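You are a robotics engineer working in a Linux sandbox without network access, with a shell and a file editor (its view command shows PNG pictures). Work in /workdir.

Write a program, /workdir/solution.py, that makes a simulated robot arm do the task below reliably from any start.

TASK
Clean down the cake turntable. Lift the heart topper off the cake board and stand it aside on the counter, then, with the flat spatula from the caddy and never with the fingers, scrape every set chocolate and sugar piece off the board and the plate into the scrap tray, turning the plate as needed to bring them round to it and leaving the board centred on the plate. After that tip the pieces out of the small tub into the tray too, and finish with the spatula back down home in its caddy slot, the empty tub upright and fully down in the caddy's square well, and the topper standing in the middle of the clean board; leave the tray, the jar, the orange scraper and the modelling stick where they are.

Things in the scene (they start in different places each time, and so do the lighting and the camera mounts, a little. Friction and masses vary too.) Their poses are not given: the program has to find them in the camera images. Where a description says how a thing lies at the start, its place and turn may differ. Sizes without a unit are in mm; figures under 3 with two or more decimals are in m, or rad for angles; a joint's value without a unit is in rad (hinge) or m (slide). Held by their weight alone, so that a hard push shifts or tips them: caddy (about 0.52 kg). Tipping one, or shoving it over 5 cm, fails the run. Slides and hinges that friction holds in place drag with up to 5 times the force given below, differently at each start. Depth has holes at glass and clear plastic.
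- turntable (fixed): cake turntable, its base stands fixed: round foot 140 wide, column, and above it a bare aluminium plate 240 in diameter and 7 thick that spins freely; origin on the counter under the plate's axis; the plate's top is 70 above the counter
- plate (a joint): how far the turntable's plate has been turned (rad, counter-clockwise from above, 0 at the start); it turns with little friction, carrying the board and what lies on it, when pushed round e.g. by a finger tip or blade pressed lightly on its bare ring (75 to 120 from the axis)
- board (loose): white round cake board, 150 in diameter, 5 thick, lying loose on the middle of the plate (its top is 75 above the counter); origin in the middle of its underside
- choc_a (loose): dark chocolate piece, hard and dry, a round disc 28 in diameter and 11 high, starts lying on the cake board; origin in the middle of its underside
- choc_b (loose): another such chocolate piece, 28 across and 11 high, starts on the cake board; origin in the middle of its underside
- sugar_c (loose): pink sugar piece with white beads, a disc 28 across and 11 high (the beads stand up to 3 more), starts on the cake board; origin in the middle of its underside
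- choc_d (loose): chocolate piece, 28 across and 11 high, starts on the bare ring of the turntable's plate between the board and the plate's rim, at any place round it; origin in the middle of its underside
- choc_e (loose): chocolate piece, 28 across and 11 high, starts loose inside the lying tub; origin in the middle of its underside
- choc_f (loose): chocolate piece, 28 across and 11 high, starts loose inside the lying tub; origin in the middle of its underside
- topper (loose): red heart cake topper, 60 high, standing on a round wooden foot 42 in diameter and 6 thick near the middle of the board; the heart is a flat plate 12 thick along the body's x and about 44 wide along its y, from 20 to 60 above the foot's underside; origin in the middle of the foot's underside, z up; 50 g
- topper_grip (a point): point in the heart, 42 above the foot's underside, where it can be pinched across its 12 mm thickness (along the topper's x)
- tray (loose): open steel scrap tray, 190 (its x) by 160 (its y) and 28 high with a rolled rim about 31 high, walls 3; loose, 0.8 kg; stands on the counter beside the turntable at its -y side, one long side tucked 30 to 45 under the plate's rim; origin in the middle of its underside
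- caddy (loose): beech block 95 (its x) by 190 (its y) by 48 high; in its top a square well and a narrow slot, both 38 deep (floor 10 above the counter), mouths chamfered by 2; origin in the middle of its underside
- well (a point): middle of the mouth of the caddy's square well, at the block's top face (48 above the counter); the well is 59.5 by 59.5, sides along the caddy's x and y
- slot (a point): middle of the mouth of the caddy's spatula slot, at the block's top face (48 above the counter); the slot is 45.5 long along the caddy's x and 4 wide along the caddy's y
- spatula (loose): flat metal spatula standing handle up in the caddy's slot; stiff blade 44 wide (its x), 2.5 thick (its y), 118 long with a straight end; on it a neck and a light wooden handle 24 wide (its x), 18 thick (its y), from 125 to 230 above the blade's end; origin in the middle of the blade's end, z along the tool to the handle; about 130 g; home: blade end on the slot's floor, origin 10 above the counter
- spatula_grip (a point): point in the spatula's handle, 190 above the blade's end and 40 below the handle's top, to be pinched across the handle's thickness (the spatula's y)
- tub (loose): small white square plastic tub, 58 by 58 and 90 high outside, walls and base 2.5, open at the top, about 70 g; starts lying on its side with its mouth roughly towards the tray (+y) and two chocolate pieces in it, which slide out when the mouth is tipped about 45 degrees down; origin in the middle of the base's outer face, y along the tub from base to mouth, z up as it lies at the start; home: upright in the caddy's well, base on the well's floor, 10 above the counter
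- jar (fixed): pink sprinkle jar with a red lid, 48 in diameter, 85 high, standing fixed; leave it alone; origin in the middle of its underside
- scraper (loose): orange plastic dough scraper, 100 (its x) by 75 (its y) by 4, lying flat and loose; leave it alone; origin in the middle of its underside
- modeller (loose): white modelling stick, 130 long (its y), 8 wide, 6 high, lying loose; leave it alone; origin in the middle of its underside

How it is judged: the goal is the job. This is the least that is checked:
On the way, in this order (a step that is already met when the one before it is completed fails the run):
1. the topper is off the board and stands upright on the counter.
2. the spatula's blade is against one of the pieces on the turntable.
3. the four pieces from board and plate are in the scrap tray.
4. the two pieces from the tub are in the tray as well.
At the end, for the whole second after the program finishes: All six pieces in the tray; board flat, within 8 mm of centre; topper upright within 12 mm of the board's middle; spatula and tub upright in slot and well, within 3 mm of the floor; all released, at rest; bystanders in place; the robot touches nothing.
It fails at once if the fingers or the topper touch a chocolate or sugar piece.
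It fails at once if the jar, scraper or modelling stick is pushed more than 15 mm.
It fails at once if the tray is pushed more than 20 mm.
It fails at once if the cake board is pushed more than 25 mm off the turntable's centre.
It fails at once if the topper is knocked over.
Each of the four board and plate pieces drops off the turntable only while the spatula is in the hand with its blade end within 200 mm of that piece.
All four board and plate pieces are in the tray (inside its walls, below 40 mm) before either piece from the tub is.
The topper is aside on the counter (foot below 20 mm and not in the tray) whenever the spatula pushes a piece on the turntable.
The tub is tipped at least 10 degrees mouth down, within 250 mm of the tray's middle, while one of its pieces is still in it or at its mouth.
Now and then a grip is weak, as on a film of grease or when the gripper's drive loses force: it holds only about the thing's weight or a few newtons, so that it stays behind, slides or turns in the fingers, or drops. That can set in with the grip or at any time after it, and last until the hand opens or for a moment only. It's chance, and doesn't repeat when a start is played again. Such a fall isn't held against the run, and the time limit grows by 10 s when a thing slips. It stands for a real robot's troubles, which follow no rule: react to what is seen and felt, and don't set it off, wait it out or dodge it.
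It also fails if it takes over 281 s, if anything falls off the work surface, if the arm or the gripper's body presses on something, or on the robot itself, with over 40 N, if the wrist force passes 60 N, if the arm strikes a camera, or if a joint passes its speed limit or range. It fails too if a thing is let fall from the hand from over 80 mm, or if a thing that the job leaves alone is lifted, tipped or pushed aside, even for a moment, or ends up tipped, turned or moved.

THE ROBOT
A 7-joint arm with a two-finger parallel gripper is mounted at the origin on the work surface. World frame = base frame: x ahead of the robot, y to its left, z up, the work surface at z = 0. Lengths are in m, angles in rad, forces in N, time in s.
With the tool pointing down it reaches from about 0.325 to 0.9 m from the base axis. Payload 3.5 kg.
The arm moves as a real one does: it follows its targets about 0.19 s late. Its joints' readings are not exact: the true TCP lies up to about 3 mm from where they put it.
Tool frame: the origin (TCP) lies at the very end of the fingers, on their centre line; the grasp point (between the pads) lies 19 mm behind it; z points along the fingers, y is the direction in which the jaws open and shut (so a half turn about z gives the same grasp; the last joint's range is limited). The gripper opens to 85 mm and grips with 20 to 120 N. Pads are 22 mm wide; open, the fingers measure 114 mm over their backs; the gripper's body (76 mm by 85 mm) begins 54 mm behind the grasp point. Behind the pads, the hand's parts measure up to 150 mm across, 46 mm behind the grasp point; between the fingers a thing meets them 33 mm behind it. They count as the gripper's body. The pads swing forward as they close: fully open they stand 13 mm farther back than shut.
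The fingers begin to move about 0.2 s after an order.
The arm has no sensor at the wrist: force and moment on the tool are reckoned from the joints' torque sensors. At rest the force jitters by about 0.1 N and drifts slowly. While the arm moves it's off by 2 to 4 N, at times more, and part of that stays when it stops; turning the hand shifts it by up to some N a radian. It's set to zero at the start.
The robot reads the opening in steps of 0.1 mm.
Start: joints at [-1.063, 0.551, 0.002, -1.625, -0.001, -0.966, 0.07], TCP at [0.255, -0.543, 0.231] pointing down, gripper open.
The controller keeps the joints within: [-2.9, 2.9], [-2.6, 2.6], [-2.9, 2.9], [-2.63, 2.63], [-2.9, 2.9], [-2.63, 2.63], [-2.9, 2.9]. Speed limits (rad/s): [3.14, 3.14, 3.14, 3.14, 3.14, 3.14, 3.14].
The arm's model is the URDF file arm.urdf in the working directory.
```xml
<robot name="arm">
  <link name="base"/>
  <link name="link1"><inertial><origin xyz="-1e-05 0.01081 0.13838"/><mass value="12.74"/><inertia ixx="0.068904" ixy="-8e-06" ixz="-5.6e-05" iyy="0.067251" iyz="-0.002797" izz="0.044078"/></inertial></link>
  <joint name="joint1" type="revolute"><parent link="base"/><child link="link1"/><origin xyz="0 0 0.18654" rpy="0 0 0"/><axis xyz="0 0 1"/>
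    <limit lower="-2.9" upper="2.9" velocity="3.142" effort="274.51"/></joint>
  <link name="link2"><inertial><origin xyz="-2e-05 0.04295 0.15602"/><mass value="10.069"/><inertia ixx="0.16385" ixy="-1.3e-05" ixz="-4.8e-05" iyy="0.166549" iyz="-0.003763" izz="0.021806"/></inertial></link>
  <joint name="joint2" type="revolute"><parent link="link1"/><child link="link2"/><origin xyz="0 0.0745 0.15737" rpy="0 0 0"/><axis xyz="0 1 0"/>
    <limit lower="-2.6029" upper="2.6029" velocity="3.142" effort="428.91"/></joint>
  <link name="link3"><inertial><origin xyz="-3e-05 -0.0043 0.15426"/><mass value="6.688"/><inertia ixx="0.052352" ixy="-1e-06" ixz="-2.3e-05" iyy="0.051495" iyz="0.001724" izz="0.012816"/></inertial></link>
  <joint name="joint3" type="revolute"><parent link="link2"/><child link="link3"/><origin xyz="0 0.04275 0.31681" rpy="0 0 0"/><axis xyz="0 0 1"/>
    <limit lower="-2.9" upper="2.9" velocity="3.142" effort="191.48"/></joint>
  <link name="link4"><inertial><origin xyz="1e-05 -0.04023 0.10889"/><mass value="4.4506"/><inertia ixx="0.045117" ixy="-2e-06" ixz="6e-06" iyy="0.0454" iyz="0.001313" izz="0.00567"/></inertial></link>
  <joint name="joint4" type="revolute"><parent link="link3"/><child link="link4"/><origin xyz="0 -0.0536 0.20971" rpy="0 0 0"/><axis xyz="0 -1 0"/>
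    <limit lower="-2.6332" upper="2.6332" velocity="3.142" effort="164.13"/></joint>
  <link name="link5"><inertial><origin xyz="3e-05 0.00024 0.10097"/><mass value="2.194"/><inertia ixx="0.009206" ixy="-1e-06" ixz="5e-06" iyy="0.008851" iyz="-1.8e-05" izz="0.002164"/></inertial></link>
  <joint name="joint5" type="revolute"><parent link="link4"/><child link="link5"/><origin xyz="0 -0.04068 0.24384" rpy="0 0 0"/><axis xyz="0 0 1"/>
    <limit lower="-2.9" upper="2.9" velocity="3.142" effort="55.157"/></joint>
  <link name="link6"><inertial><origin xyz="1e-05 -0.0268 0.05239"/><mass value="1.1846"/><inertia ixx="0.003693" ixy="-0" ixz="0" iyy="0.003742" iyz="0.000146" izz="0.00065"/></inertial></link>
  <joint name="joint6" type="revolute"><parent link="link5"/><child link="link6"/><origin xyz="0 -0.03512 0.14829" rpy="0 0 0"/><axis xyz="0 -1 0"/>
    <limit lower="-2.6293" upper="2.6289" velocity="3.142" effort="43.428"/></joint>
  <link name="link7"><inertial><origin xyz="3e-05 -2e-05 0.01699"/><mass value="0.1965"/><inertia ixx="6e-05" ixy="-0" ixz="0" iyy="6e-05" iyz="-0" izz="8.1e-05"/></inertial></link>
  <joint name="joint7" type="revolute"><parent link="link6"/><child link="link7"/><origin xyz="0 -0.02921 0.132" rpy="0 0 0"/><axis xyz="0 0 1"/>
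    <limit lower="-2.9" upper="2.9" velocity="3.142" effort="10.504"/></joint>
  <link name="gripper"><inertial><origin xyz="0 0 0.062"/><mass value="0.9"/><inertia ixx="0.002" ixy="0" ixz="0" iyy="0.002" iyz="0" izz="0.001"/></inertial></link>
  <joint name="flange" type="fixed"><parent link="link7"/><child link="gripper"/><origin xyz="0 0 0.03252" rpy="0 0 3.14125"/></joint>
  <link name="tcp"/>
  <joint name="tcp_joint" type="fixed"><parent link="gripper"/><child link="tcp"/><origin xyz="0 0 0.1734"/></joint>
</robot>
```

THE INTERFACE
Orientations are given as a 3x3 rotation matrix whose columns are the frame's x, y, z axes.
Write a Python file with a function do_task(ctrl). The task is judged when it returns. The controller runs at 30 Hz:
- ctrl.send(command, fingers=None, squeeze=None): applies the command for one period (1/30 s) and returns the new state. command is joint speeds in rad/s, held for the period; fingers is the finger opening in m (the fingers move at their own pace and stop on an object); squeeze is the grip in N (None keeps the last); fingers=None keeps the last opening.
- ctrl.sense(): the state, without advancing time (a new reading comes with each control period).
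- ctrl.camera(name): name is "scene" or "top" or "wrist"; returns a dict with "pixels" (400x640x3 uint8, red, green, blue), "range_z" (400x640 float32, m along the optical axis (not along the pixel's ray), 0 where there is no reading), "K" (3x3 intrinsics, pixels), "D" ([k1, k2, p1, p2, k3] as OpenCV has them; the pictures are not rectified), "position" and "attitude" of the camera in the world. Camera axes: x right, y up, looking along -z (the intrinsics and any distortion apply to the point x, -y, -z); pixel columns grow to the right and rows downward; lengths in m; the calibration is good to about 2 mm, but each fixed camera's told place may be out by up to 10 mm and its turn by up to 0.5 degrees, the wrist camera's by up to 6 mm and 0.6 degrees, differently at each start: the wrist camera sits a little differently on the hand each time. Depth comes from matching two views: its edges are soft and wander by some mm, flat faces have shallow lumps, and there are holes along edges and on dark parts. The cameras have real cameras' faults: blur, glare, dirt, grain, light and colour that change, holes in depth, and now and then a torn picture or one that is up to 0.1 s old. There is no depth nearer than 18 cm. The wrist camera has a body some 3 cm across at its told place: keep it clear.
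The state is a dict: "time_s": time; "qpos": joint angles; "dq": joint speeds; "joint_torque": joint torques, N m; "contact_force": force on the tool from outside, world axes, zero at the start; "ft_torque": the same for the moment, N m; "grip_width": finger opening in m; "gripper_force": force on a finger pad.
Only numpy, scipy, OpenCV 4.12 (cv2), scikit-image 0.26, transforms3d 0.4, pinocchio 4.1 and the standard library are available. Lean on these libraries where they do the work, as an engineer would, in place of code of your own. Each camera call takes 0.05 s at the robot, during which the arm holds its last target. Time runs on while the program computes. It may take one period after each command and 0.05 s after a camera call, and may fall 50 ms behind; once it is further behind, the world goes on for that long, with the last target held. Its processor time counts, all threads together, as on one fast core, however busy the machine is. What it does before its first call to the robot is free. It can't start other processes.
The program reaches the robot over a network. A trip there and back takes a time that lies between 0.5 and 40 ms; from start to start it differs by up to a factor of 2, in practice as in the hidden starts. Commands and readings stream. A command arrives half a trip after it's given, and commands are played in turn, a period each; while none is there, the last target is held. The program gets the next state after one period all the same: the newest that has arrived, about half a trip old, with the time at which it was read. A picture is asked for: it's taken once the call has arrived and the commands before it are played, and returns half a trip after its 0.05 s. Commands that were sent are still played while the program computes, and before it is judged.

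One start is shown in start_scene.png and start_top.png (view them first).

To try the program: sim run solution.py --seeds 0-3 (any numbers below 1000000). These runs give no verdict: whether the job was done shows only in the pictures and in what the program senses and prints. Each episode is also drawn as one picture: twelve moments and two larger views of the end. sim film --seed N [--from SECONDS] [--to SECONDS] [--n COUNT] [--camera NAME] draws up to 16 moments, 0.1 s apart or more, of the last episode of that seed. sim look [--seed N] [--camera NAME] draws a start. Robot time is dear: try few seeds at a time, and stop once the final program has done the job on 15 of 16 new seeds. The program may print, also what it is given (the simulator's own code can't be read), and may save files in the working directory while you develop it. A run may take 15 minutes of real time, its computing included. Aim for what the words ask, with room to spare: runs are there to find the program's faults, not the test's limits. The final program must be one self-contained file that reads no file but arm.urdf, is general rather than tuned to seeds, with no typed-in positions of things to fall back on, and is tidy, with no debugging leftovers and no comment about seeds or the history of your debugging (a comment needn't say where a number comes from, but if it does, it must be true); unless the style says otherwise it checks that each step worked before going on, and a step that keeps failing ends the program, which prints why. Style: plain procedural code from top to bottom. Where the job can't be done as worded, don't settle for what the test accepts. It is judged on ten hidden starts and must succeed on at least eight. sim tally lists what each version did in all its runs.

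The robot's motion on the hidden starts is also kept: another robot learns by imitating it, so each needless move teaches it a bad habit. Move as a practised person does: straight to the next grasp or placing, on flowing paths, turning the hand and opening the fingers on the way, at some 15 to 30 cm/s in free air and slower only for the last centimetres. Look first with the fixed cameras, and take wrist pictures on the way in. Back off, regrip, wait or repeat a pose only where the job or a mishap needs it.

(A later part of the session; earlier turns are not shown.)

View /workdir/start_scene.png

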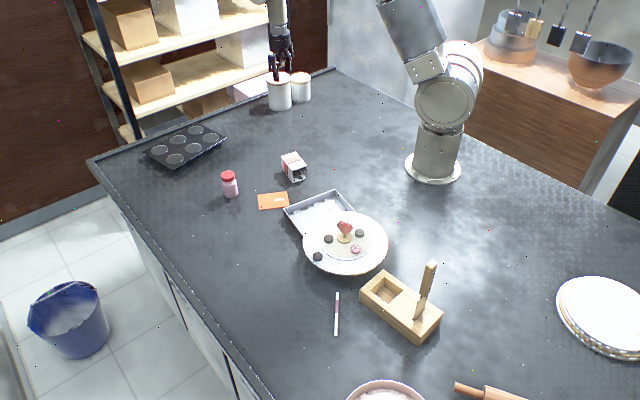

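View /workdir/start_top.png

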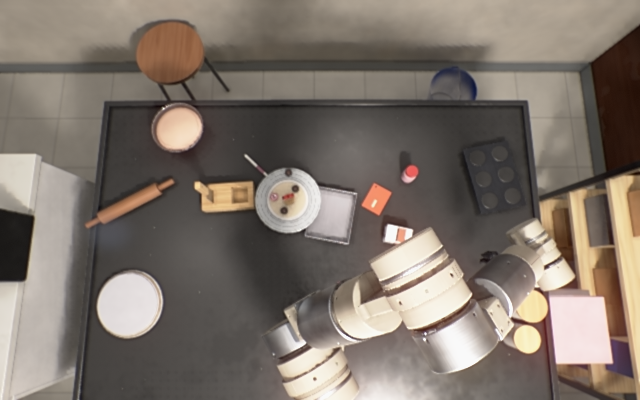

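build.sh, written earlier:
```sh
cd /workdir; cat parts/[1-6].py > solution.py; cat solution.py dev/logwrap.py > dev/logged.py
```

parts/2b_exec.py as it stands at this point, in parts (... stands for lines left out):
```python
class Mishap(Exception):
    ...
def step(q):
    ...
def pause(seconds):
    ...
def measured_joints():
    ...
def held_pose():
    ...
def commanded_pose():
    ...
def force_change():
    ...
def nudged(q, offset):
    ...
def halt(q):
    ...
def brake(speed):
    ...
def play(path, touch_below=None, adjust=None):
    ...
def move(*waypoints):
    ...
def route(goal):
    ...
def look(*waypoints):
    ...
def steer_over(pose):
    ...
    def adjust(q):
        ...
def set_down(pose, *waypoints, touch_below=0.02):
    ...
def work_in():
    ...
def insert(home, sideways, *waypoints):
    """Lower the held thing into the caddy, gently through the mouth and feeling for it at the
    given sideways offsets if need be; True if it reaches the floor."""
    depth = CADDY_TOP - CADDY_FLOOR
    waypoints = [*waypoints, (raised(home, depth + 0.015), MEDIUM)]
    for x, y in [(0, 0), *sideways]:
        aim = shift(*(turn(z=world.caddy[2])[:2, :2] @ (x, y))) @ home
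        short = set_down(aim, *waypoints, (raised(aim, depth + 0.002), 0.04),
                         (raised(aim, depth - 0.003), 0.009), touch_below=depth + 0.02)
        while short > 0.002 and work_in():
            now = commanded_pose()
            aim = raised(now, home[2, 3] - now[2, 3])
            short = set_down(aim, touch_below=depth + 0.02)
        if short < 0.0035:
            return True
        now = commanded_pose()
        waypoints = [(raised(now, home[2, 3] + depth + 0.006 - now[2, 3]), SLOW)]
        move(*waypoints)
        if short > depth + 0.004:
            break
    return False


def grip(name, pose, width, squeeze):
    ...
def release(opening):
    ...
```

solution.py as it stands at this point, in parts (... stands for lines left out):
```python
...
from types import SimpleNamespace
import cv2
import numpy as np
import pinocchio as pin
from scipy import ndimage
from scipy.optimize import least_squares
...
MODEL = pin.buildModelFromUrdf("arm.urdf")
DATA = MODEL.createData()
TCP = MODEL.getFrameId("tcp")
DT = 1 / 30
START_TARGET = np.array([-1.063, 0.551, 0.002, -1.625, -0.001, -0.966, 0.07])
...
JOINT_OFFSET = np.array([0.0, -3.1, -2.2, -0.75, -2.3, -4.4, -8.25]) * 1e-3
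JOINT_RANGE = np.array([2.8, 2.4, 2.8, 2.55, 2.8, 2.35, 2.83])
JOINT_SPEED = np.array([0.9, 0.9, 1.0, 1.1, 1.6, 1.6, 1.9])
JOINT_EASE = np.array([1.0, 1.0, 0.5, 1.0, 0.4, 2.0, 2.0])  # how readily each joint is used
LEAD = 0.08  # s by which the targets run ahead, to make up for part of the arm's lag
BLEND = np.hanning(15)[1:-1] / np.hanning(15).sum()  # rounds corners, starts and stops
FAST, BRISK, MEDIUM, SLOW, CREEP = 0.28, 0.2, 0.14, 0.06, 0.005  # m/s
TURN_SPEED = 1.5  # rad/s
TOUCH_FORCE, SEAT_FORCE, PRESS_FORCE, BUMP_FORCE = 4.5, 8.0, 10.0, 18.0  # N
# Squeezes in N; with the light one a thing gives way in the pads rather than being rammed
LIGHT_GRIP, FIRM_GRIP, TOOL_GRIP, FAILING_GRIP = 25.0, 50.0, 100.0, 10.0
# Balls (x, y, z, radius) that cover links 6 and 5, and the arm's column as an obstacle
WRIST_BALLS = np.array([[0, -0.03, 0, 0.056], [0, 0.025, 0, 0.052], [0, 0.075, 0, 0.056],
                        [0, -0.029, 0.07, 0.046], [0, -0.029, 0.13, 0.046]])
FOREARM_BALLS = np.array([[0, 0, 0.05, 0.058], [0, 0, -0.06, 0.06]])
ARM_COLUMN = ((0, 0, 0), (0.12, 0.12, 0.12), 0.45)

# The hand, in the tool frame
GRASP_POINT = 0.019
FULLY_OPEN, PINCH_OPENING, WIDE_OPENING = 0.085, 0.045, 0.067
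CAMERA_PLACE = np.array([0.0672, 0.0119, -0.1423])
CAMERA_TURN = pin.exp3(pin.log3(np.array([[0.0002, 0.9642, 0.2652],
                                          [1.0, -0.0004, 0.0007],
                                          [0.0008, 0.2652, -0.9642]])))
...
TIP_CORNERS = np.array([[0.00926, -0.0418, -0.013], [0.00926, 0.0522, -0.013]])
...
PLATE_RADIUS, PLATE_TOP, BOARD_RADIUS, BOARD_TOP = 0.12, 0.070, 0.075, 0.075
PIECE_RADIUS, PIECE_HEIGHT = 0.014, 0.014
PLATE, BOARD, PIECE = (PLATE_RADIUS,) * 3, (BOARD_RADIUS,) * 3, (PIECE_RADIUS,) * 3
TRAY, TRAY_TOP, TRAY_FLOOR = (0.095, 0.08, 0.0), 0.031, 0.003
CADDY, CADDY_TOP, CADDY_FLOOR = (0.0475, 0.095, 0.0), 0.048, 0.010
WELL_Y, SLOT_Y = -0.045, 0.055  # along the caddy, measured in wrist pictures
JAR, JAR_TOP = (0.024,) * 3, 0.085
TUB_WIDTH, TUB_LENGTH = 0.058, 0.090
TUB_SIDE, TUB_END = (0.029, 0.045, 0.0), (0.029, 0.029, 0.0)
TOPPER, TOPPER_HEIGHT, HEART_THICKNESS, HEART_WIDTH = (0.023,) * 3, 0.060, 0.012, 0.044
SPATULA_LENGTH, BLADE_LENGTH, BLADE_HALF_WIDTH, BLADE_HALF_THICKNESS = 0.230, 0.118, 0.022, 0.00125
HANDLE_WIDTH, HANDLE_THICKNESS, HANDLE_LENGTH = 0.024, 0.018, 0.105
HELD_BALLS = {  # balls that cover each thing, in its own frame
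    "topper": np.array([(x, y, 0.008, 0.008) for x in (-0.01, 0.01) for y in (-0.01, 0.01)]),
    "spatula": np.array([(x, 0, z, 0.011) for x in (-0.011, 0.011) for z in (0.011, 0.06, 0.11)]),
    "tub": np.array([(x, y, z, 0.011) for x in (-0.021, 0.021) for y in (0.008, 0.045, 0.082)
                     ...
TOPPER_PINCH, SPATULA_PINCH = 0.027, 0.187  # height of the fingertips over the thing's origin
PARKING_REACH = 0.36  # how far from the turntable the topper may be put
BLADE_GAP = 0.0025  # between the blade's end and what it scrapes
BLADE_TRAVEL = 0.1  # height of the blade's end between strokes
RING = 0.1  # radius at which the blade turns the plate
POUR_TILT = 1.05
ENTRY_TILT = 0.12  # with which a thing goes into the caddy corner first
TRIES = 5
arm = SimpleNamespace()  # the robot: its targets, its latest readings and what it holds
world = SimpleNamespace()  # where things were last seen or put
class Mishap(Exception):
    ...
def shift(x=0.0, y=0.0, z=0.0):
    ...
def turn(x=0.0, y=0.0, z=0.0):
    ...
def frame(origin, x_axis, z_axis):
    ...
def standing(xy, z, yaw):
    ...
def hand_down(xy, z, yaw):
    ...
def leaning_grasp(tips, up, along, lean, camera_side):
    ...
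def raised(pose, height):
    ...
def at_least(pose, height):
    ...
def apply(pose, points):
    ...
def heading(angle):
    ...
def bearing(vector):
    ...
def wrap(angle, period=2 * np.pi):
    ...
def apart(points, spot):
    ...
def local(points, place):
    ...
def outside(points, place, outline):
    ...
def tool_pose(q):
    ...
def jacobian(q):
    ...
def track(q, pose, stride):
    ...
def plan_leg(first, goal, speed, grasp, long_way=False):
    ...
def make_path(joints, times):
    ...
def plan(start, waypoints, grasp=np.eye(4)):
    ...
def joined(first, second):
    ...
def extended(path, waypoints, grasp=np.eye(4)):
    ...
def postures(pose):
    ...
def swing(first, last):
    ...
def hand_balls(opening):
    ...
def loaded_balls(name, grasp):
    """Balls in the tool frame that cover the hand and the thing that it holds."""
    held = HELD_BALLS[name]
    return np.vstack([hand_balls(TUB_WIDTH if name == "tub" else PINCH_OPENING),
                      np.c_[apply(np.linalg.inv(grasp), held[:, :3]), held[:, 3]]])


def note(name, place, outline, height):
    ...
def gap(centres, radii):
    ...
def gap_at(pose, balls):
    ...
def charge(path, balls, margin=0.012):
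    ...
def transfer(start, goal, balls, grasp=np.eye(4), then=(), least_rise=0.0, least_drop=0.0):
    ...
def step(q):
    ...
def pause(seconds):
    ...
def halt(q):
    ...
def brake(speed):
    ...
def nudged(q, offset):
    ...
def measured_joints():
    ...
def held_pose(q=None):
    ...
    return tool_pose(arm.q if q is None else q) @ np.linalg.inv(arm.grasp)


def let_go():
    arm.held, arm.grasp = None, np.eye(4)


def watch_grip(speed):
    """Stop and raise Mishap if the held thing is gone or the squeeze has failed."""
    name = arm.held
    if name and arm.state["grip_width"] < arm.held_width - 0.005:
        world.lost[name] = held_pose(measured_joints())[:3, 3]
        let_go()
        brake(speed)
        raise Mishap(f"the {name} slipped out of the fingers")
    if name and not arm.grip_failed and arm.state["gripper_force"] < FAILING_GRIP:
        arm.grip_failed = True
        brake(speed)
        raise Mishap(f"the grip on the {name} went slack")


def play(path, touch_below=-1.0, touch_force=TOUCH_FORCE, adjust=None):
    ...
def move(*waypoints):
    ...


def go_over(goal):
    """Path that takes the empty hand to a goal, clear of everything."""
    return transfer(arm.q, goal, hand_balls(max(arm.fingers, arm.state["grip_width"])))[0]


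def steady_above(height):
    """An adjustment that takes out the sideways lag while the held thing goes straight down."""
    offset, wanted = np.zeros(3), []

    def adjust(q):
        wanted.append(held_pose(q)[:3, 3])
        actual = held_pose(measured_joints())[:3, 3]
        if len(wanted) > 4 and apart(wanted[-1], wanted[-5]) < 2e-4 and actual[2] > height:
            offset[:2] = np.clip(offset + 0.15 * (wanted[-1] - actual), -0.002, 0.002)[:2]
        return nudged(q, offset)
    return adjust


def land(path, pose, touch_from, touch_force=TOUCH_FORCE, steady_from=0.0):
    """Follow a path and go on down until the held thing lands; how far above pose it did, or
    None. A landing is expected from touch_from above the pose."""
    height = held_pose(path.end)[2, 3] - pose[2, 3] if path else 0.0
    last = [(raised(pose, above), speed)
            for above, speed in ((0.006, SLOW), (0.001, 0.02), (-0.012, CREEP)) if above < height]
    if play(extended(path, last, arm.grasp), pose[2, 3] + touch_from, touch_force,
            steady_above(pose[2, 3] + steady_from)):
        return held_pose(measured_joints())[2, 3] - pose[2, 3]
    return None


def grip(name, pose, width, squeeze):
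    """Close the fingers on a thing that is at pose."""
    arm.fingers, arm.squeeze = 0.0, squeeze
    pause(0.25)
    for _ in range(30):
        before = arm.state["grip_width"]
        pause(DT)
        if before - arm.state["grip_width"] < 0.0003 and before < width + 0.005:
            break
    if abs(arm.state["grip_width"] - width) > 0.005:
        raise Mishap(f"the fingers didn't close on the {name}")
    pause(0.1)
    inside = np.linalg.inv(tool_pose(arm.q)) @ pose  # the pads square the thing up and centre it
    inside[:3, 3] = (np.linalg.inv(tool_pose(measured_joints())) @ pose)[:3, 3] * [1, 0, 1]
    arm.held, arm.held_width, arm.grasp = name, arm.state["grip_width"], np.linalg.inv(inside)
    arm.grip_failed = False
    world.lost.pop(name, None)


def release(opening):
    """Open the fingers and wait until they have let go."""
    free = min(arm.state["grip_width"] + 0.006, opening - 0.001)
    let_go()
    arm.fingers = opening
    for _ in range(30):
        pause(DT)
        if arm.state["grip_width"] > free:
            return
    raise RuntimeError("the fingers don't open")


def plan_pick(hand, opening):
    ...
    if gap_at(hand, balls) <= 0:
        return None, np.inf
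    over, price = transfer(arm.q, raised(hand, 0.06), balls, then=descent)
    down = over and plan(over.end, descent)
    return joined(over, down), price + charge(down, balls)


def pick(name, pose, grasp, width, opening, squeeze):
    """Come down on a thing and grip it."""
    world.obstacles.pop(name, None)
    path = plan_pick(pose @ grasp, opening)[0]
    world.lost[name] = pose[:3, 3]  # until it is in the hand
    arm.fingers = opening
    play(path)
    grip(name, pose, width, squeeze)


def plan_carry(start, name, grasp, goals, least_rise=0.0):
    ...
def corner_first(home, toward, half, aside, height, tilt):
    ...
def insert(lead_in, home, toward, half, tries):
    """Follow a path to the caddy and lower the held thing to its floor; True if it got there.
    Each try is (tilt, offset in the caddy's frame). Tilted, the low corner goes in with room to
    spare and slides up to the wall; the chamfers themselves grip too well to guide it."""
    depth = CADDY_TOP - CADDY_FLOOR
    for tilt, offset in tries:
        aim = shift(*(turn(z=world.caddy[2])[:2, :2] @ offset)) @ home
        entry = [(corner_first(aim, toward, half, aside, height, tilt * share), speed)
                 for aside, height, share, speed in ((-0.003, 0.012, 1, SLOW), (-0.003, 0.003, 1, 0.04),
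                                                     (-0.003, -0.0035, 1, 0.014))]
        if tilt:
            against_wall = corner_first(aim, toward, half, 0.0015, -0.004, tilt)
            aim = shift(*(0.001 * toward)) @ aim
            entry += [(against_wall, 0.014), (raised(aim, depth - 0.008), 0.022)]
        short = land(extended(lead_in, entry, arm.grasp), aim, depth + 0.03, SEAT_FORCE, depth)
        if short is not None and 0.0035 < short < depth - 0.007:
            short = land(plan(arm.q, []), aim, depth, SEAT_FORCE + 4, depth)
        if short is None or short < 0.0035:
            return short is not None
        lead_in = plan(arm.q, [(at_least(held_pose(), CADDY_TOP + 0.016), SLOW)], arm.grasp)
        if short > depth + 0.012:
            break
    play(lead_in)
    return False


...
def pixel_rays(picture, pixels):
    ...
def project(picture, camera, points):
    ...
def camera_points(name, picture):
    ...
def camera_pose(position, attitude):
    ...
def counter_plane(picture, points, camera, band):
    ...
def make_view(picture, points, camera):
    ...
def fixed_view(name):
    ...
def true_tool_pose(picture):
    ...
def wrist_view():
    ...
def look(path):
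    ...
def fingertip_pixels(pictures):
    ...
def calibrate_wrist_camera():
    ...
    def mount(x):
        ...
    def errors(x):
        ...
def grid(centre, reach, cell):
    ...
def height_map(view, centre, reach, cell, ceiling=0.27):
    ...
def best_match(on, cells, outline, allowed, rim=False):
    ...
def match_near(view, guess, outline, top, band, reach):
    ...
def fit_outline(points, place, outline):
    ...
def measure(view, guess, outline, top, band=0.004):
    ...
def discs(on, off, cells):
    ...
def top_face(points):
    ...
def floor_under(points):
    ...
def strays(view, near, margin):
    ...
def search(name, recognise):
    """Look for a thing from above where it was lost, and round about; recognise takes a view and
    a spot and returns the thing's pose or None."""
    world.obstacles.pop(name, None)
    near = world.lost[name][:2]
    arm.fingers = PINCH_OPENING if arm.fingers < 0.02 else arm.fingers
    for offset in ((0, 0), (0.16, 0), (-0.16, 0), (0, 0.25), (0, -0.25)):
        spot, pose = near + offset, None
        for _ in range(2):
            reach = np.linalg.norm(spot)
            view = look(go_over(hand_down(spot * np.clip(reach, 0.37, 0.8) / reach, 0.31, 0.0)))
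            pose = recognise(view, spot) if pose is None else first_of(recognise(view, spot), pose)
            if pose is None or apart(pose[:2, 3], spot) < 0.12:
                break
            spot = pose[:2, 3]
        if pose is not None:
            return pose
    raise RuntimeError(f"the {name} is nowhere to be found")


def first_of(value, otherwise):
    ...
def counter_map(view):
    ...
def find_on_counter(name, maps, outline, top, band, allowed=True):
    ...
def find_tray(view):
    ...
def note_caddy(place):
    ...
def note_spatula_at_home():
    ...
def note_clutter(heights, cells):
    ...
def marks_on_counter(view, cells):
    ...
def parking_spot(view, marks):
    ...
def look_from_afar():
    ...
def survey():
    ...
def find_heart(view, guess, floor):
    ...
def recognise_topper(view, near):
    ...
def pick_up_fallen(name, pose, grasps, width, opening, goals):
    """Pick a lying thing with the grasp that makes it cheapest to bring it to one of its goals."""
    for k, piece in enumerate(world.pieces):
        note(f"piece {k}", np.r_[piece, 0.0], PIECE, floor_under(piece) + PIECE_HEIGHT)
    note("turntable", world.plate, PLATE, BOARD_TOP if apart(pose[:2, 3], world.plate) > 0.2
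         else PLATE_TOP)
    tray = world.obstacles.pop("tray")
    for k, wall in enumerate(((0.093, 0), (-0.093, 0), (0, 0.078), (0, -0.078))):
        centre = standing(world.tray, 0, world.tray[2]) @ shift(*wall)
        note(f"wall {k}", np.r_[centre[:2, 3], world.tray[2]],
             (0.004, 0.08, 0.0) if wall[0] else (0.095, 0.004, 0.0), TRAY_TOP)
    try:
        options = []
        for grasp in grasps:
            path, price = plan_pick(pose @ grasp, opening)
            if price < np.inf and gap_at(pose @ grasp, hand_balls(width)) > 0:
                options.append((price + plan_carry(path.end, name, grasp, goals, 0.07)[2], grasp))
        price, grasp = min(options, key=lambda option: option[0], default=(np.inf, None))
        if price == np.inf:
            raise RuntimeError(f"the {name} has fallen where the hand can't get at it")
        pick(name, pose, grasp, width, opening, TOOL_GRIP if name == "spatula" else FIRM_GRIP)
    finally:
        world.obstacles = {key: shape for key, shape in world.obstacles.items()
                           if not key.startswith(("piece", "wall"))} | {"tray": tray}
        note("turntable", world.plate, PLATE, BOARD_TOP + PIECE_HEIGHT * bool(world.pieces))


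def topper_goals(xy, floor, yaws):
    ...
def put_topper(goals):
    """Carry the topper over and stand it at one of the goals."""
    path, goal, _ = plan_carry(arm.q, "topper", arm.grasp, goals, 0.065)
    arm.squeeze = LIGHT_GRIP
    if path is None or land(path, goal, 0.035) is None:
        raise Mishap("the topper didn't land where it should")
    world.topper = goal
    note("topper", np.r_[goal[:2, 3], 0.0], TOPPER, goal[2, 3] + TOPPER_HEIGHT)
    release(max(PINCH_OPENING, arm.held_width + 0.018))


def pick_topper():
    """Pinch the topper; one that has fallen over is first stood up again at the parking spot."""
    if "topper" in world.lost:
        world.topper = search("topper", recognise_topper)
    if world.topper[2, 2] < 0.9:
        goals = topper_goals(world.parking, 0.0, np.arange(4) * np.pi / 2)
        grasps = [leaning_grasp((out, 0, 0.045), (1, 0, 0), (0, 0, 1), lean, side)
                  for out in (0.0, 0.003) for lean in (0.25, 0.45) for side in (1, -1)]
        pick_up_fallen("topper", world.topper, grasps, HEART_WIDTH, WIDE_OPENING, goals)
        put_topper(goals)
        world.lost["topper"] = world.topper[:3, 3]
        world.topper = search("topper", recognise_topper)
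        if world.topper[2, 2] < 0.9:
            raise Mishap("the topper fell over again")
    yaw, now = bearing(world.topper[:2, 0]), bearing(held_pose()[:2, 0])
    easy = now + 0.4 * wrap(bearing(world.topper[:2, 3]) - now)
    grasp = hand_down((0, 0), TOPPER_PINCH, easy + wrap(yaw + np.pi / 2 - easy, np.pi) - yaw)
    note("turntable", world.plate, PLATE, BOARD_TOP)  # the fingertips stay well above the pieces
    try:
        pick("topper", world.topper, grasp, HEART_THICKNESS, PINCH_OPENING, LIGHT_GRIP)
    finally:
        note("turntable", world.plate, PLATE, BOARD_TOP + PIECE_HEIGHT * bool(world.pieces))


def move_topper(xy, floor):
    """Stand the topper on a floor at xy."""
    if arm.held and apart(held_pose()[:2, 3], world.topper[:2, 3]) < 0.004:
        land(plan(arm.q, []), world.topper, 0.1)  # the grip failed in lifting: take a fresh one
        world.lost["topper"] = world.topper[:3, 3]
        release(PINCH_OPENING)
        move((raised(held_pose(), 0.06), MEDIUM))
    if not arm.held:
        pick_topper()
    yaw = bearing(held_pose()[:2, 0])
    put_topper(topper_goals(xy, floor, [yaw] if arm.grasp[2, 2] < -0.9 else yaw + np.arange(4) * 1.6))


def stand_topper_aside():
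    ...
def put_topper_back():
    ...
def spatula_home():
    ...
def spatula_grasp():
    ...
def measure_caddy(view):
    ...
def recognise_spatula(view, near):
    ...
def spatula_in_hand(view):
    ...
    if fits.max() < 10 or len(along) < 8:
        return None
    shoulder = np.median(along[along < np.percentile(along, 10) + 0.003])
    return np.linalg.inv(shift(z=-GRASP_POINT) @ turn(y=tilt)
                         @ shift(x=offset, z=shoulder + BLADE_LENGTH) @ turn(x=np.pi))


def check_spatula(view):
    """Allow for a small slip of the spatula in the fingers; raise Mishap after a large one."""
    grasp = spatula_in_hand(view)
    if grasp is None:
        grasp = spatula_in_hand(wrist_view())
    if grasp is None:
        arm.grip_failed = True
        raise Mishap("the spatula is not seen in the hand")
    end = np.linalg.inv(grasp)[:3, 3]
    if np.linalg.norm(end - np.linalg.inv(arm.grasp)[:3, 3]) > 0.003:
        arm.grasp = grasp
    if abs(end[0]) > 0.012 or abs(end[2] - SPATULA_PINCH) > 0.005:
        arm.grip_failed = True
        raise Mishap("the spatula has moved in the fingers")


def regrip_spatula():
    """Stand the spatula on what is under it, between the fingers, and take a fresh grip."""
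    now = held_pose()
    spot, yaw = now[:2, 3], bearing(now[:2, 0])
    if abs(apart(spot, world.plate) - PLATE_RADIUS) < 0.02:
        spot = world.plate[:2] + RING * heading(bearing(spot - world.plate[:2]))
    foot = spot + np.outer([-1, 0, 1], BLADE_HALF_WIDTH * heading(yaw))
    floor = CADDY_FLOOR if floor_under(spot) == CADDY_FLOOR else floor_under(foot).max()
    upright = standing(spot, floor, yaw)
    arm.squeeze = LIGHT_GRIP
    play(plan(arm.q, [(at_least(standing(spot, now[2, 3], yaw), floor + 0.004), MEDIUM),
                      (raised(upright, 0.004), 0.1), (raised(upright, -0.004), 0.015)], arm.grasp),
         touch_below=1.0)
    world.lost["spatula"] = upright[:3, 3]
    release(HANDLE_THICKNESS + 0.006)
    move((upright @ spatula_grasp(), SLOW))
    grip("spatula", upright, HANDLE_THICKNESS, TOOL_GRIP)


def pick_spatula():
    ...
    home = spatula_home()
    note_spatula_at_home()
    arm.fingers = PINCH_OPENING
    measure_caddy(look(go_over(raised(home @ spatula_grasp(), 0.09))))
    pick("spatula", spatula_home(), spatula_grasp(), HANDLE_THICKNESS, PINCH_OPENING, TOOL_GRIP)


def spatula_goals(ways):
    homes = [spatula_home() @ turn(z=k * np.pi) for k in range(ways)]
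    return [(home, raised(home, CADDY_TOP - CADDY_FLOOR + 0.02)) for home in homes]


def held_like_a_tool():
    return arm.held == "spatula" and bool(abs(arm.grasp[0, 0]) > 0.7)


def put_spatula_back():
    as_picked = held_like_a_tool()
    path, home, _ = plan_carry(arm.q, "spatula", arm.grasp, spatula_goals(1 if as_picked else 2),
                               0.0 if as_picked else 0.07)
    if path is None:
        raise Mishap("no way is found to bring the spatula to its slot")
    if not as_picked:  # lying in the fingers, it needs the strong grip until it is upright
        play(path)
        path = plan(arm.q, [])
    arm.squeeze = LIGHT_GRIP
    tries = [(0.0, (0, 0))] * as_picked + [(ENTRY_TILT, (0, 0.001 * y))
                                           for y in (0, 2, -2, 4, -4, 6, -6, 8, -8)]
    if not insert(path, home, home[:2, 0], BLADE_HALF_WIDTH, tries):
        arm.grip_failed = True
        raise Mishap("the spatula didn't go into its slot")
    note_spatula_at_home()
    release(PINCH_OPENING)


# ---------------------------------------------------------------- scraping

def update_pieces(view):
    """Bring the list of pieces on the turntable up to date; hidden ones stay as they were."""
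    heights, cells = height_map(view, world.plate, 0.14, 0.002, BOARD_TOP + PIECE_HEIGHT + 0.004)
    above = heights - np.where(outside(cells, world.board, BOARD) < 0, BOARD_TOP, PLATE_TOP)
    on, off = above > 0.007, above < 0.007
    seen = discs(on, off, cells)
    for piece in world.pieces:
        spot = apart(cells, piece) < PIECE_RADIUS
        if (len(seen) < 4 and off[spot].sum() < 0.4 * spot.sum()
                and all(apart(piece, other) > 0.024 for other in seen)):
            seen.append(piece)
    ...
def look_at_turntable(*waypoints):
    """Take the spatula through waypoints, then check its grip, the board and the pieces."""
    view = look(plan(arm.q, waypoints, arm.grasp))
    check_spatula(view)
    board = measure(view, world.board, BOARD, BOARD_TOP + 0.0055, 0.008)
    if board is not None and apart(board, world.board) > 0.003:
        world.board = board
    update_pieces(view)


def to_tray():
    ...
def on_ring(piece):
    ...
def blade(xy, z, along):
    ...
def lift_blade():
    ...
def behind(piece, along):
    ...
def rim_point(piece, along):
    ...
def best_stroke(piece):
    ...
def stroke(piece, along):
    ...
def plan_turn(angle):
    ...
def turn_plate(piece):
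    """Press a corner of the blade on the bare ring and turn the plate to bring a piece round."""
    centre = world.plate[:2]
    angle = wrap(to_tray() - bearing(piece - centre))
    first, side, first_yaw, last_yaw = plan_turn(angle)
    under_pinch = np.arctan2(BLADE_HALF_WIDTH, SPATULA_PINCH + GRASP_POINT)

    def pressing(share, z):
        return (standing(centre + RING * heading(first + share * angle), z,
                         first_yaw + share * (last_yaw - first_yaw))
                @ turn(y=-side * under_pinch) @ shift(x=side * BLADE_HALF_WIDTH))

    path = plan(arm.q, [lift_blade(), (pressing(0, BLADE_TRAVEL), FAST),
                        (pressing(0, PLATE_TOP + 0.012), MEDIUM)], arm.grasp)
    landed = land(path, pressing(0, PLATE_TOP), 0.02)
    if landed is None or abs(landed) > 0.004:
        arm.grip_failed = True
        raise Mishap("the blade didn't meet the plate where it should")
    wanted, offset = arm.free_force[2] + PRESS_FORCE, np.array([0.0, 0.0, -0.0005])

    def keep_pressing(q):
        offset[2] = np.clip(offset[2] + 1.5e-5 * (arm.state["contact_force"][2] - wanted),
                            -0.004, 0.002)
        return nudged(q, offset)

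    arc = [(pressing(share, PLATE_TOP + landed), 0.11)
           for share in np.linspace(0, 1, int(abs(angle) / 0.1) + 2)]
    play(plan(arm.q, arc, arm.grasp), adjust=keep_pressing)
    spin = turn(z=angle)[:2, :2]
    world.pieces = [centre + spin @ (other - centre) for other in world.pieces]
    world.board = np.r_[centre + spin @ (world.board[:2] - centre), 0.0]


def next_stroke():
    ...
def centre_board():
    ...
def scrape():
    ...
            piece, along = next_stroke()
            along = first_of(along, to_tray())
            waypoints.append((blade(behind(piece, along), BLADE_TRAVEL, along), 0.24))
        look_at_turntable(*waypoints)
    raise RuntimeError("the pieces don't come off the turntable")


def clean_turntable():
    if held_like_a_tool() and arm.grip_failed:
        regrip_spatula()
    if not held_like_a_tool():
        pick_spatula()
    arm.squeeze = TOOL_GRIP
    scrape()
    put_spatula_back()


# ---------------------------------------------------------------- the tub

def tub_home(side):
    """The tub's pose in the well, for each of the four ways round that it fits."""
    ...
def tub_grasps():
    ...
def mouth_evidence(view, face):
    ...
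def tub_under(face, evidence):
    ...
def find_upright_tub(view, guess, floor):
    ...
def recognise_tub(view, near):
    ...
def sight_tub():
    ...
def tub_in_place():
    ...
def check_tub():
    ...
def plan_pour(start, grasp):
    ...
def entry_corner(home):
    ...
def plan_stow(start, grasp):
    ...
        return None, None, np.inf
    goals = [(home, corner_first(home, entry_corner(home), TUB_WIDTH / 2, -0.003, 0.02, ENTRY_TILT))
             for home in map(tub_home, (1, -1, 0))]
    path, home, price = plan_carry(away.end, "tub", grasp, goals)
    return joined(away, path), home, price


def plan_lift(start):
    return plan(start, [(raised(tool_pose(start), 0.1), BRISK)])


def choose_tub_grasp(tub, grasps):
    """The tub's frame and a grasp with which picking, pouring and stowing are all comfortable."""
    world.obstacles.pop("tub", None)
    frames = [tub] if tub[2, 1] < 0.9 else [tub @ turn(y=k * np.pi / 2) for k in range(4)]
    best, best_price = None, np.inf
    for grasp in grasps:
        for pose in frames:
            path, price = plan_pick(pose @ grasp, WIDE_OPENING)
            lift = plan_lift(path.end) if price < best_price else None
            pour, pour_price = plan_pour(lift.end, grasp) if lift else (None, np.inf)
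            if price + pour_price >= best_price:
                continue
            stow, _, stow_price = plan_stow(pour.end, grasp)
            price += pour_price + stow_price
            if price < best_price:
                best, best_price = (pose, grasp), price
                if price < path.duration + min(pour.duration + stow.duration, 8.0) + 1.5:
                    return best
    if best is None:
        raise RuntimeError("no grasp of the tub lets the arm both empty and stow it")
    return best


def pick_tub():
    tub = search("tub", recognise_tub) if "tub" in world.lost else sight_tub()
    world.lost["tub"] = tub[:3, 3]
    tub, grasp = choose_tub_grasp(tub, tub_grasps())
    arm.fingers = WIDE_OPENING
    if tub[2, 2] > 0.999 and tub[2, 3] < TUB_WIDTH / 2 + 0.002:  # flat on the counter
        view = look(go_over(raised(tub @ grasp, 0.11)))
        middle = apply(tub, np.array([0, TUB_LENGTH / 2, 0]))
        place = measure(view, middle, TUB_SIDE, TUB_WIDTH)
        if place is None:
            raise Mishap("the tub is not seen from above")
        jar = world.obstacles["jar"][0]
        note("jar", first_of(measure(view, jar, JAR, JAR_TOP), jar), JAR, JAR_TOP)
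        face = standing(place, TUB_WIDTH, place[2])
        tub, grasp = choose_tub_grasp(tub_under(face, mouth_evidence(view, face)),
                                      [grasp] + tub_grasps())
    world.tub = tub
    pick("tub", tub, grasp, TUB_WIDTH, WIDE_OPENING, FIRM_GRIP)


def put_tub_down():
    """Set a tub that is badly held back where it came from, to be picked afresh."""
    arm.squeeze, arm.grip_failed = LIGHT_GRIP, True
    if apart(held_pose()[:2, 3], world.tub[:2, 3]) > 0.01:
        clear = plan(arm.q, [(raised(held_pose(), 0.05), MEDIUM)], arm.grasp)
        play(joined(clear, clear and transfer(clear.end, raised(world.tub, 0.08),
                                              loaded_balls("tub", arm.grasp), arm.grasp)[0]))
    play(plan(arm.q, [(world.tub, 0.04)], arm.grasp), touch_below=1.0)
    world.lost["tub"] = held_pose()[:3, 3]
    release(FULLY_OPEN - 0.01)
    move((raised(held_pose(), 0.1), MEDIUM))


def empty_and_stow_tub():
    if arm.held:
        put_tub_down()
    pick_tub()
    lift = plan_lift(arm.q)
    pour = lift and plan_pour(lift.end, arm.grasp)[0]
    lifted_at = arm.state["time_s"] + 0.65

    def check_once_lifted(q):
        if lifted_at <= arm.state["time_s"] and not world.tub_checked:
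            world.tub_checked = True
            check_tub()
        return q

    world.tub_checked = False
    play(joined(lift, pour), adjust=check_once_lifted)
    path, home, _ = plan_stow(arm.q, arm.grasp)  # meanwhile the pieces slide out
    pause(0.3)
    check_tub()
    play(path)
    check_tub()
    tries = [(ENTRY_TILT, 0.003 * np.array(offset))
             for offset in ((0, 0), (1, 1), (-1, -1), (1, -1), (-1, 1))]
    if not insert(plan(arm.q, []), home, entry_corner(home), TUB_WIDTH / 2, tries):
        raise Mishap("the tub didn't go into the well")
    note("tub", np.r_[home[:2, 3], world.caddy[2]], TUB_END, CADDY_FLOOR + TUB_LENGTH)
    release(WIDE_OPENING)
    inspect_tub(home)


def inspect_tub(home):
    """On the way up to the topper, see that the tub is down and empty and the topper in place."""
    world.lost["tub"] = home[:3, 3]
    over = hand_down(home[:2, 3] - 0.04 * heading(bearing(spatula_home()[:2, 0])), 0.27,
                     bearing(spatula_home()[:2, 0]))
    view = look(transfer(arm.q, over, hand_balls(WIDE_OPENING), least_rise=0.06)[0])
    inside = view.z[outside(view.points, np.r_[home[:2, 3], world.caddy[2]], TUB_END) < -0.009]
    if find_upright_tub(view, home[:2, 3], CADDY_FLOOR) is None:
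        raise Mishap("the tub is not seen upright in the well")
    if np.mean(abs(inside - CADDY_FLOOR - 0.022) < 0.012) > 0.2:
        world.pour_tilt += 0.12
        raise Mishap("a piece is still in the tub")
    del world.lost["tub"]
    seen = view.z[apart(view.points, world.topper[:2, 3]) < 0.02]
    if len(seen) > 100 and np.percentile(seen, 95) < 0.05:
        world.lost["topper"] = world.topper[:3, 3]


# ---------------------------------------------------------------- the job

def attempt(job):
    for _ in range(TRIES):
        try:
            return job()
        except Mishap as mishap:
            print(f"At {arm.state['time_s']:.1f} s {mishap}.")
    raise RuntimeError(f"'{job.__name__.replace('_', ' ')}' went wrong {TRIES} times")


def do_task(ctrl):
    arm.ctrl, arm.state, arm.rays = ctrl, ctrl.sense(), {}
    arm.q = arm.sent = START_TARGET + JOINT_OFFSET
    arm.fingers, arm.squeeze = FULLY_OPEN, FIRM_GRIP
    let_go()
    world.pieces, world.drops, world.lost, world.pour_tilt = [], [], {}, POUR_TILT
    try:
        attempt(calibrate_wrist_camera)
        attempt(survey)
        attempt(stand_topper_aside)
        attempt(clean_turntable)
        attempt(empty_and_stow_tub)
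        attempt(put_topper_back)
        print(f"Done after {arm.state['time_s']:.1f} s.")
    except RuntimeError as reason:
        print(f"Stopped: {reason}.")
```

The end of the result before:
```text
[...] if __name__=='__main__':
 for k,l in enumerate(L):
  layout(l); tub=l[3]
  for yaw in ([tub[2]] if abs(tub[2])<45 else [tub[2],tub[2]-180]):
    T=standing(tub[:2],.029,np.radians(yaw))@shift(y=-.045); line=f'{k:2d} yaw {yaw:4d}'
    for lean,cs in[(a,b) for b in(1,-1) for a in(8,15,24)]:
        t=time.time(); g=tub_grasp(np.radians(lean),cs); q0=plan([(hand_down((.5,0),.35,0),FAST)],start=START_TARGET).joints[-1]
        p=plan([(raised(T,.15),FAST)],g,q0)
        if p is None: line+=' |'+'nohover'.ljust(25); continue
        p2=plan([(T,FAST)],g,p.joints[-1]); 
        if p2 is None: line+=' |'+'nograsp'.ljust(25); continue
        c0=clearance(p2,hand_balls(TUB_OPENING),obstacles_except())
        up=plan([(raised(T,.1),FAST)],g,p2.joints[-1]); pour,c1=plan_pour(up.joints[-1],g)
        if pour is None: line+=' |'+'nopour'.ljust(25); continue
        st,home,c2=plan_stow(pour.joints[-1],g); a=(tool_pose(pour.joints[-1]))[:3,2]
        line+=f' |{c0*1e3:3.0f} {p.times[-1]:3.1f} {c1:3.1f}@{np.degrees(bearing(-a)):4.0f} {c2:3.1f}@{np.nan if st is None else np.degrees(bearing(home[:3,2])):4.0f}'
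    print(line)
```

```bash
cd /workdir && mkdir -p dev/bak && cp parts/[1-6].py dev/bak/ && python3 - <<'E'
import re
def sub(fn, a, b, n=1):
    s=open(fn).read(); assert s.count(a)>=1, (fn,a); 
    if n==1: assert s.count(a)==1,(fn,a,s.count(a))
    open(fn,'w').write(s.replace(a,b))
def cut(fn, a, b, new):
    s=open(fn).read(); i=s.index(a); j=s.index(b,i) if b else len(s); open(fn,'w').write(s[:i]+new+s[j:])
P=lambda k:f'parts/{k}.py'
sub(P(1),'''# Squeezes in N; with the light one a thing gives way in the pads rather than being rammed
LIGHT_GRIP, FIRM_GRIP, TOOL_GRIP, FAILING_GRIP = 25.0, 50.0, 100.0, 10.0
''','''SQUEEZE = {"topper": 25.0, "spatula": 100.0, "tub": 50.0}  # N
SLACK_GRIP = 10.0  # N
''')
cut(P(2),'def watch_grip','def move(','''def grip_is_slack():
    return arm.state["gripper_force"] < SLACK_GRIP


def watch_grip(speed):
    """Stop and raise Mishap if the held thing is gone or the squeeze has just failed."""
    name, was_slack, arm.slack = arm.held, arm.slack, grip_is_slack()
    if name and arm.state["grip_width"] < arm.held_width - 0.005:
        world.lost[name] = held_pose(measured_joints())[:3, 3]
        let_go()
        brake(speed)
        raise Mishap(f"the {name} slipped out of the fingers")
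    if name and arm.slack and not was_slack:
        brake(speed)
        raise Mishap(f"the grip on the {name} went slack")


def play(path, touch_below=-1.0, touch_force=TOUCH_FORCE, adjust=None, check=None, check_at=0.0):
    """Follow a path, each target altered by adjust, calling check after check_at seconds. Stop and
    return True if the held thing lands on something while lower than touch_below."""
    if path is None:
        raise Mishap("the arm can't reach where it has to go")
    times = np.arange(2 - len(BLEND), path.duration / DT + len(BLEND)) * DT
    targets = np.array([np.convolve(np.interp(times, path.times, joint), BLEND, "valid")
                        for joint in path.joints.T]).T
    forces = [arm.state["contact_force"]] * 8  # the reading drifts: judge it by its recent past
    for k, q in enumerate(targets):
        if check and k == round(check_at / DT):
            check()
        q = adjust(q) if adjust else q
        speed = q - arm.q
        step(q)
        force, height = arm.state["contact_force"], held_pose(measured_joints())[2, 3]
        arm.free_force = np.median(forces, axis=0)
        if height < touch_below and force[2] - arm.free_force[2] > touch_force:
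            halt(nudged(q, [0, 0, height - held_pose()[2, 3]]))
            return True
        easing_off = np.linalg.norm(force) < np.linalg.norm(arm.free_force)
        if np.linalg.norm(force - arm.free_force) > BUMP_FORCE and not easing_off:
            halt(measured_joints())
            pause(0.2)
            raise Mishap("the hand bumped into something")
        forces = forces[-29:] + [force]
        watch_grip(speed)
    return False


''')
cut(P(2),'def land(','def release(','''def land(path, pose, touch_from, touch_force=TOUCH_FORCE, steady_from=0.0):
    """Follow a path and go on down until the held thing lands, which is expected from touch_from
    above a pose. Return how far above the pose the grasp then puts it: -OVERSHOOT if nothing was
    felt, as when the thing gives way in a weak grip."""
    height = held_pose(path.end)[2, 3] - pose[2, 3] if path else 0.0
    last = [(raised(pose, above), speed)
            for above, speed in ((0.006, SLOW), (0.001, 0.02), (-OVERSHOOT, CREEP)) if above < height]
    play(extended(path, last, arm.grasp), pose[2, 3] + touch_from, touch_force,
         steady_above(pose[2, 3] + steady_from))
    return held_pose(measured_joints())[2, 3] - pose[2, 3]


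def grip(name, pose, width):
    """Close the fingers on a thing that is at pose."""
    arm.fingers, arm.squeeze = 0.0, SQUEEZE[name]
    pause(0.25)
    for _ in range(30):
        before = arm.state["grip_width"]
        pause(DT)
        if before - arm.state["grip_width"] < 0.0003 and before < width + 0.005:
            break
    if abs(arm.state["grip_width"] - width) > 0.005:
        raise Mishap(f"the fingers didn't close on the {name}")
    pause(0.1)
    inside = np.linalg.inv(tool_pose(arm.q)) @ pose  # the pads square the thing up and centre it
    inside[:3, 3] = (np.linalg.inv(tool_pose(measured_joints())) @ pose)[:3, 3] * [1, 0, 1]
    arm.held, arm.held_width, arm.grasp = name, arm.state["grip_width"], np.linalg.inv(inside)
    arm.slack = arm.badly_held = False
    world.lost.pop(name, None)


''')
sub(P(1),'TRIES = 5','OVERSHOOT = 0.008  # how far past the expected landing a thing is lowered at most\nTRIES = 5')
sub(P(2),'def pick(name, pose, grasp, width, opening, squeeze):','def pick(name, pose, grasp, width, opening):')
sub(P(2),'grip(name, pose, width, squeeze)','grip(name, pose, width)')
sub(P(2),'''        if short is not None and 0.0035 < short < depth - 0.007:''','''        if 0.0035 < short < depth - 0.007:''')
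sub(P(2),'''        if short is None or short < 0.0035:
            return short is not None
''','''        if short < 0.0035:
            return True
''')
sub(P(2),'''def steady_above''','''def go_look_down(spot, height, least_rise=0.0):
    """Cheapest path that brings the wrist camera over a spot, whichever way the hand is turned."""
    balls, now = hand_balls(max(arm.fingers, arm.state["grip_width"])), held_pose()
    rolled = pin.exp3(np.cross(now[:3, 2], [0, 0, -1])) @ now[:3, 0]
    best, best_price = None, np.inf
    for yaw in bearing(rolled) + np.radians([0, 60, -60, 120, -120, 180]):
        path, price = transfer(arm.q, hand_down(spot - 0.04 * heading(yaw), height, yaw), balls,
                               least_rise=least_rise)
        if price < best_price:
            best, best_price = path, price
        if best and best_price < min(best.duration + 0.5, 3.0):
            break
    return best


def steady_above''')
sub(P(3),'look(go_over(hand_down(spot * np.clip(reach, 0.37, 0.8) / reach, 0.31, 0.0)))','look(go_look_down(spot * np.clip(reach, 0.4, 0.8) / reach, 0.31))')
sub(P(4),'pick(name, pose, grasp, width, opening, TOOL_GRIP if name == "spatula" else FIRM_GRIP)','pick(name, pose, grasp, width, opening)')
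sub(P(4),'''    arm.squeeze = LIGHT_GRIP
    if path is None or land(path, goal, 0.035) is None:
        raise Mishap("the topper didn't land where it should")
''','''    land(path, goal, 0.035)
''')
sub(P(4),'PINCH_OPENING, LIGHT_GRIP)','PINCH_OPENING)')

cut(P(5),'def check_spatula','def spatula_goals','''def see_spatula(view):
    """Allow for a slip of the spatula in the fingers, and mark it as badly held after a big one."""
    grasp = spatula_in_hand(view)
    if grasp is None:
        grasp = spatula_in_hand(wrist_view())
    if grasp is None:
        arm.badly_held = True
        return
    end = np.linalg.inv(grasp)[:3, 3]
    if np.linalg.norm(end - np.linalg.inv(arm.grasp)[:3, 3]) > 0.003:
        arm.grasp = grasp
    arm.badly_held |= abs(end[0]) > 0.012 or abs(end[2] - SPATULA_PINCH) > 0.005


def resting_place():
    """Nearest pose in which the spatula stands flat and clear of everything: in the slot if it
    hasn't left it, else in the well or on the board."""
    now, home = held_pose(), spatula_home()
    if apart(now[:2, 3], home[:2, 3]) < 0.02 and now[2, 3] < CADDY_TOP:
        return home
    yaw, pieces = bearing(now[:2, 0]), np.reshape(world.pieces, (-1, 2))
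    poses = [standing(tub_home(0)[:2, 3], CADDY_FLOOR, yaw)]
    for spot in grid(world.board, 0.04, 0.01).reshape(-1, 2):
        room = outside(pieces, (*spot, yaw), (BLADE_HALF_WIDTH, 0.0, 0.0)).min(initial=1.0)
        if apart(spot, world.board) < 0.04 and room > PIECE_RADIUS + 0.008:
            poses.append(standing(spot, BOARD_TOP, yaw))
    return min(poses, key=lambda pose: apart(pose[:2, 3], now[:2, 3]))


def secure_spatula():
    """After a mishap: if the spatula is no longer held well, stand it between the fingers and take
    a fresh grip."""
    see_spatula(wrist_view())
    if not (arm.badly_held or grip_is_slack()):
        return
    rest, waypoints = resting_place(), []
    if apart(held_pose()[:2, 3], rest[:2, 3]) > 0.02 or held_pose()[2, 3] > CADDY_TOP:
        waypoints = [lift_blade(), (at_least(rest, BLADE_TRAVEL), MEDIUM)]
    land(plan(arm.q, waypoints, arm.grasp), rest, 0.05)
    world.lost["spatula"] = rest[:3, 3]
    release(HANDLE_THICKNESS + 0.006)
    move((rest @ spatula_grasp(), SLOW))
    grip("spatula", rest, HANDLE_THICKNESS)


def pick_spatula():
    """Take the spatula from its slot, measuring the caddy on the way down."""
    note_spatula_at_home()
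    arm.fingers = PINCH_OPENING
    measure_caddy(look(go_over(raised(spatula_home() @ spatula_grasp(), 0.09))))
    pick("spatula", spatula_home(), spatula_grasp(), HANDLE_THICKNESS, PINCH_OPENING)


''')
cut(P(5),'def put_spatula_back','# -----','''def put_spatula_back():
    """Put the spatula in its slot, picking it up first if it has fallen."""
    if not arm.held:
        pose = search("spatula", recognise_spatula)
        if pose[2, 2] > 0.95:
            return note_spatula_at_home()
        grasps = [leaning_grasp((0, out, 0.17), (0, 1, 0), (0, 0, 1), lean, -1)
                  for out in (-0.003, 0.002) for lean in (0.75, 0.4)]
        pick_up_fallen("spatula", pose, grasps, HANDLE_WIDTH, PINCH_OPENING, spatula_goals(2))
    elif held_like_a_tool() and arm.after_mishap:
        secure_spatula()
    tries = [(ENTRY_TILT, (0, 0.001 * y)) for y in (0, 2, -2, 4, -4, 6, -6, 8, -8)]
    if held_like_a_tool():
        path, home, _ = plan_carry(arm.q, "spatula", arm.grasp, spatula_goals(1))
        tries = [(0.0, (0, 0))] + tries
    else:
        path, home, _ = plan_carry(arm.q, "spatula", arm.grasp, spatula_goals(2), 0.07)
    if path is None:
        raise Mishap("no way is found to bring the spatula to its slot")
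    if not insert(path, home, home[:2, 0], BLADE_HALF_WIDTH, tries):
        arm.badly_held = True
        raise Mishap("the spatula didn't go into its slot")
    note_spatula_at_home()
    release(PINCH_OPENING)


''')
sub(P(5),'''    check_spatula(view)
''','''    see_spatula(view)
    if arm.badly_held:
        raise Mishap("the spatula has moved in the fingers")
''')
sub(P(5),'''    if landed is None or abs(landed) > 0.004:
        arm.grip_failed = True''','''    if abs(landed) > 0.004:
        arm.badly_held = True''')
cut(P(5),'def clean_turntable',None,'''def clean_turntable():
    if held_like_a_tool():
        secure_spatula()
    else:
        if arm.held or "spatula" in world.lost:
            put_spatula_back()
        pick_spatula()
    scrape()
''')
sub(P(6),'arm.grip_failed = True','arm.badly_held = True')
sub(P(6),'WIDE_OPENING, FIRM_GRIP)','WIDE_OPENING)')
sub(P(6),'''def plan_lift(start):
    return plan(start, [(raised(tool_pose(start), 0.1), BRISK)])
''','''def plan_lift(start, grasp):
    return plan(start, [(at_least(tool_pose(start) @ np.linalg.inv(grasp), 0.125), BRISK)], grasp)
''')
sub(P(6),'plan_lift(path.end) if','plan_lift(path.end, grasp) if')
sub(P(6),'''    arm.squeeze, arm.grip_failed = LIGHT_GRIP, True
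''','')
cut(P(6),'def empty_and_stow_tub','    inside = view.z[outside','''def pour_tub():
    lift = plan_lift(arm.q, arm.grasp)
    play(joined(lift, lift and plan_pour(lift.end, arm.grasp)[0]), check=check_tub, check_at=0.65)
    pause(0.3)
    check_tub()
    world.poured = True


def stow_tub():
    path, home, _ = plan_stow(arm.q, arm.grasp)
    play(path)
    check_tub()
    tries = [(ENTRY_TILT, 0.003 * np.array(offset))
             for offset in ((0, 0), (1, 1), (-1, -1), (1, -1), (-1, 1))]
    if not insert(plan(arm.q, []), home, entry_corner(home), TUB_WIDTH / 2, tries):
        arm.badly_held = True
        raise Mishap("the tub didn't go into the well")
    note("tub", np.r_[home[:2, 3], world.caddy[2]], TUB_END, CADDY_FLOOR + TUB_LENGTH)
    release(WIDE_OPENING)


def inspect_tub():
    """On the way up to the topper, see that the tub is down and empty and the topper in place."""
    home = tub_home(0)
    world.lost["tub"] = home[:3, 3]
    view = look(go_look_down(home[:2, 3], 0.27, least_rise=0.06))
''')
sub(P(6),'        world.pour_tilt += 0.12\n','        world.poured, world.pour_tilt = False, world.pour_tilt + 0.12\n')
sub(P(6),'''# ---------------------------------------------------------------- the job
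''','''def empty_and_stow_tub():
    if arm.held and (arm.badly_held or grip_is_slack() or not tub_in_place()):
        put_tub_down()
    if not arm.held:
        pick_tub()
    if not world.poured:
        pour_tub()
    stow_tub()
    inspect_tub()


# ---------------------------------------------------------------- the job
''')
sub(P(6),'''    for _ in range(TRIES):
        try:''','''    for k in range(TRIES):
        arm.after_mishap = k > 0
        try:''')
sub(P(6),'''    arm.fingers, arm.squeeze = FULLY_OPEN, FIRM_GRIP
''','''    arm.fingers, arm.squeeze, arm.slack = FULLY_OPEN, None, False
''')
sub(P(6),'''    world.pieces, world.drops, world.lost, world.pour_tilt = [], [], {}, POUR_TILT
''','''    world.pieces, world.drops, world.lost = [], [], {}
    world.poured, world.pour_tilt = False, POUR_TILT
''')
sub(P(6),'''        attempt(clean_turntable)
''','''        attempt(clean_turntable)
        attempt(put_spatula_back)
''')
E
sh dev/build.sh; grep -n "grip_failed\|_GRIP" solution.py; python3 -m pyflakes solution.py 2>&1 | head
```

```text
36:SLACK_GRIP = 10.0  # N
403:    return arm.state["gripper_force"] < SLACK_GRIP
```

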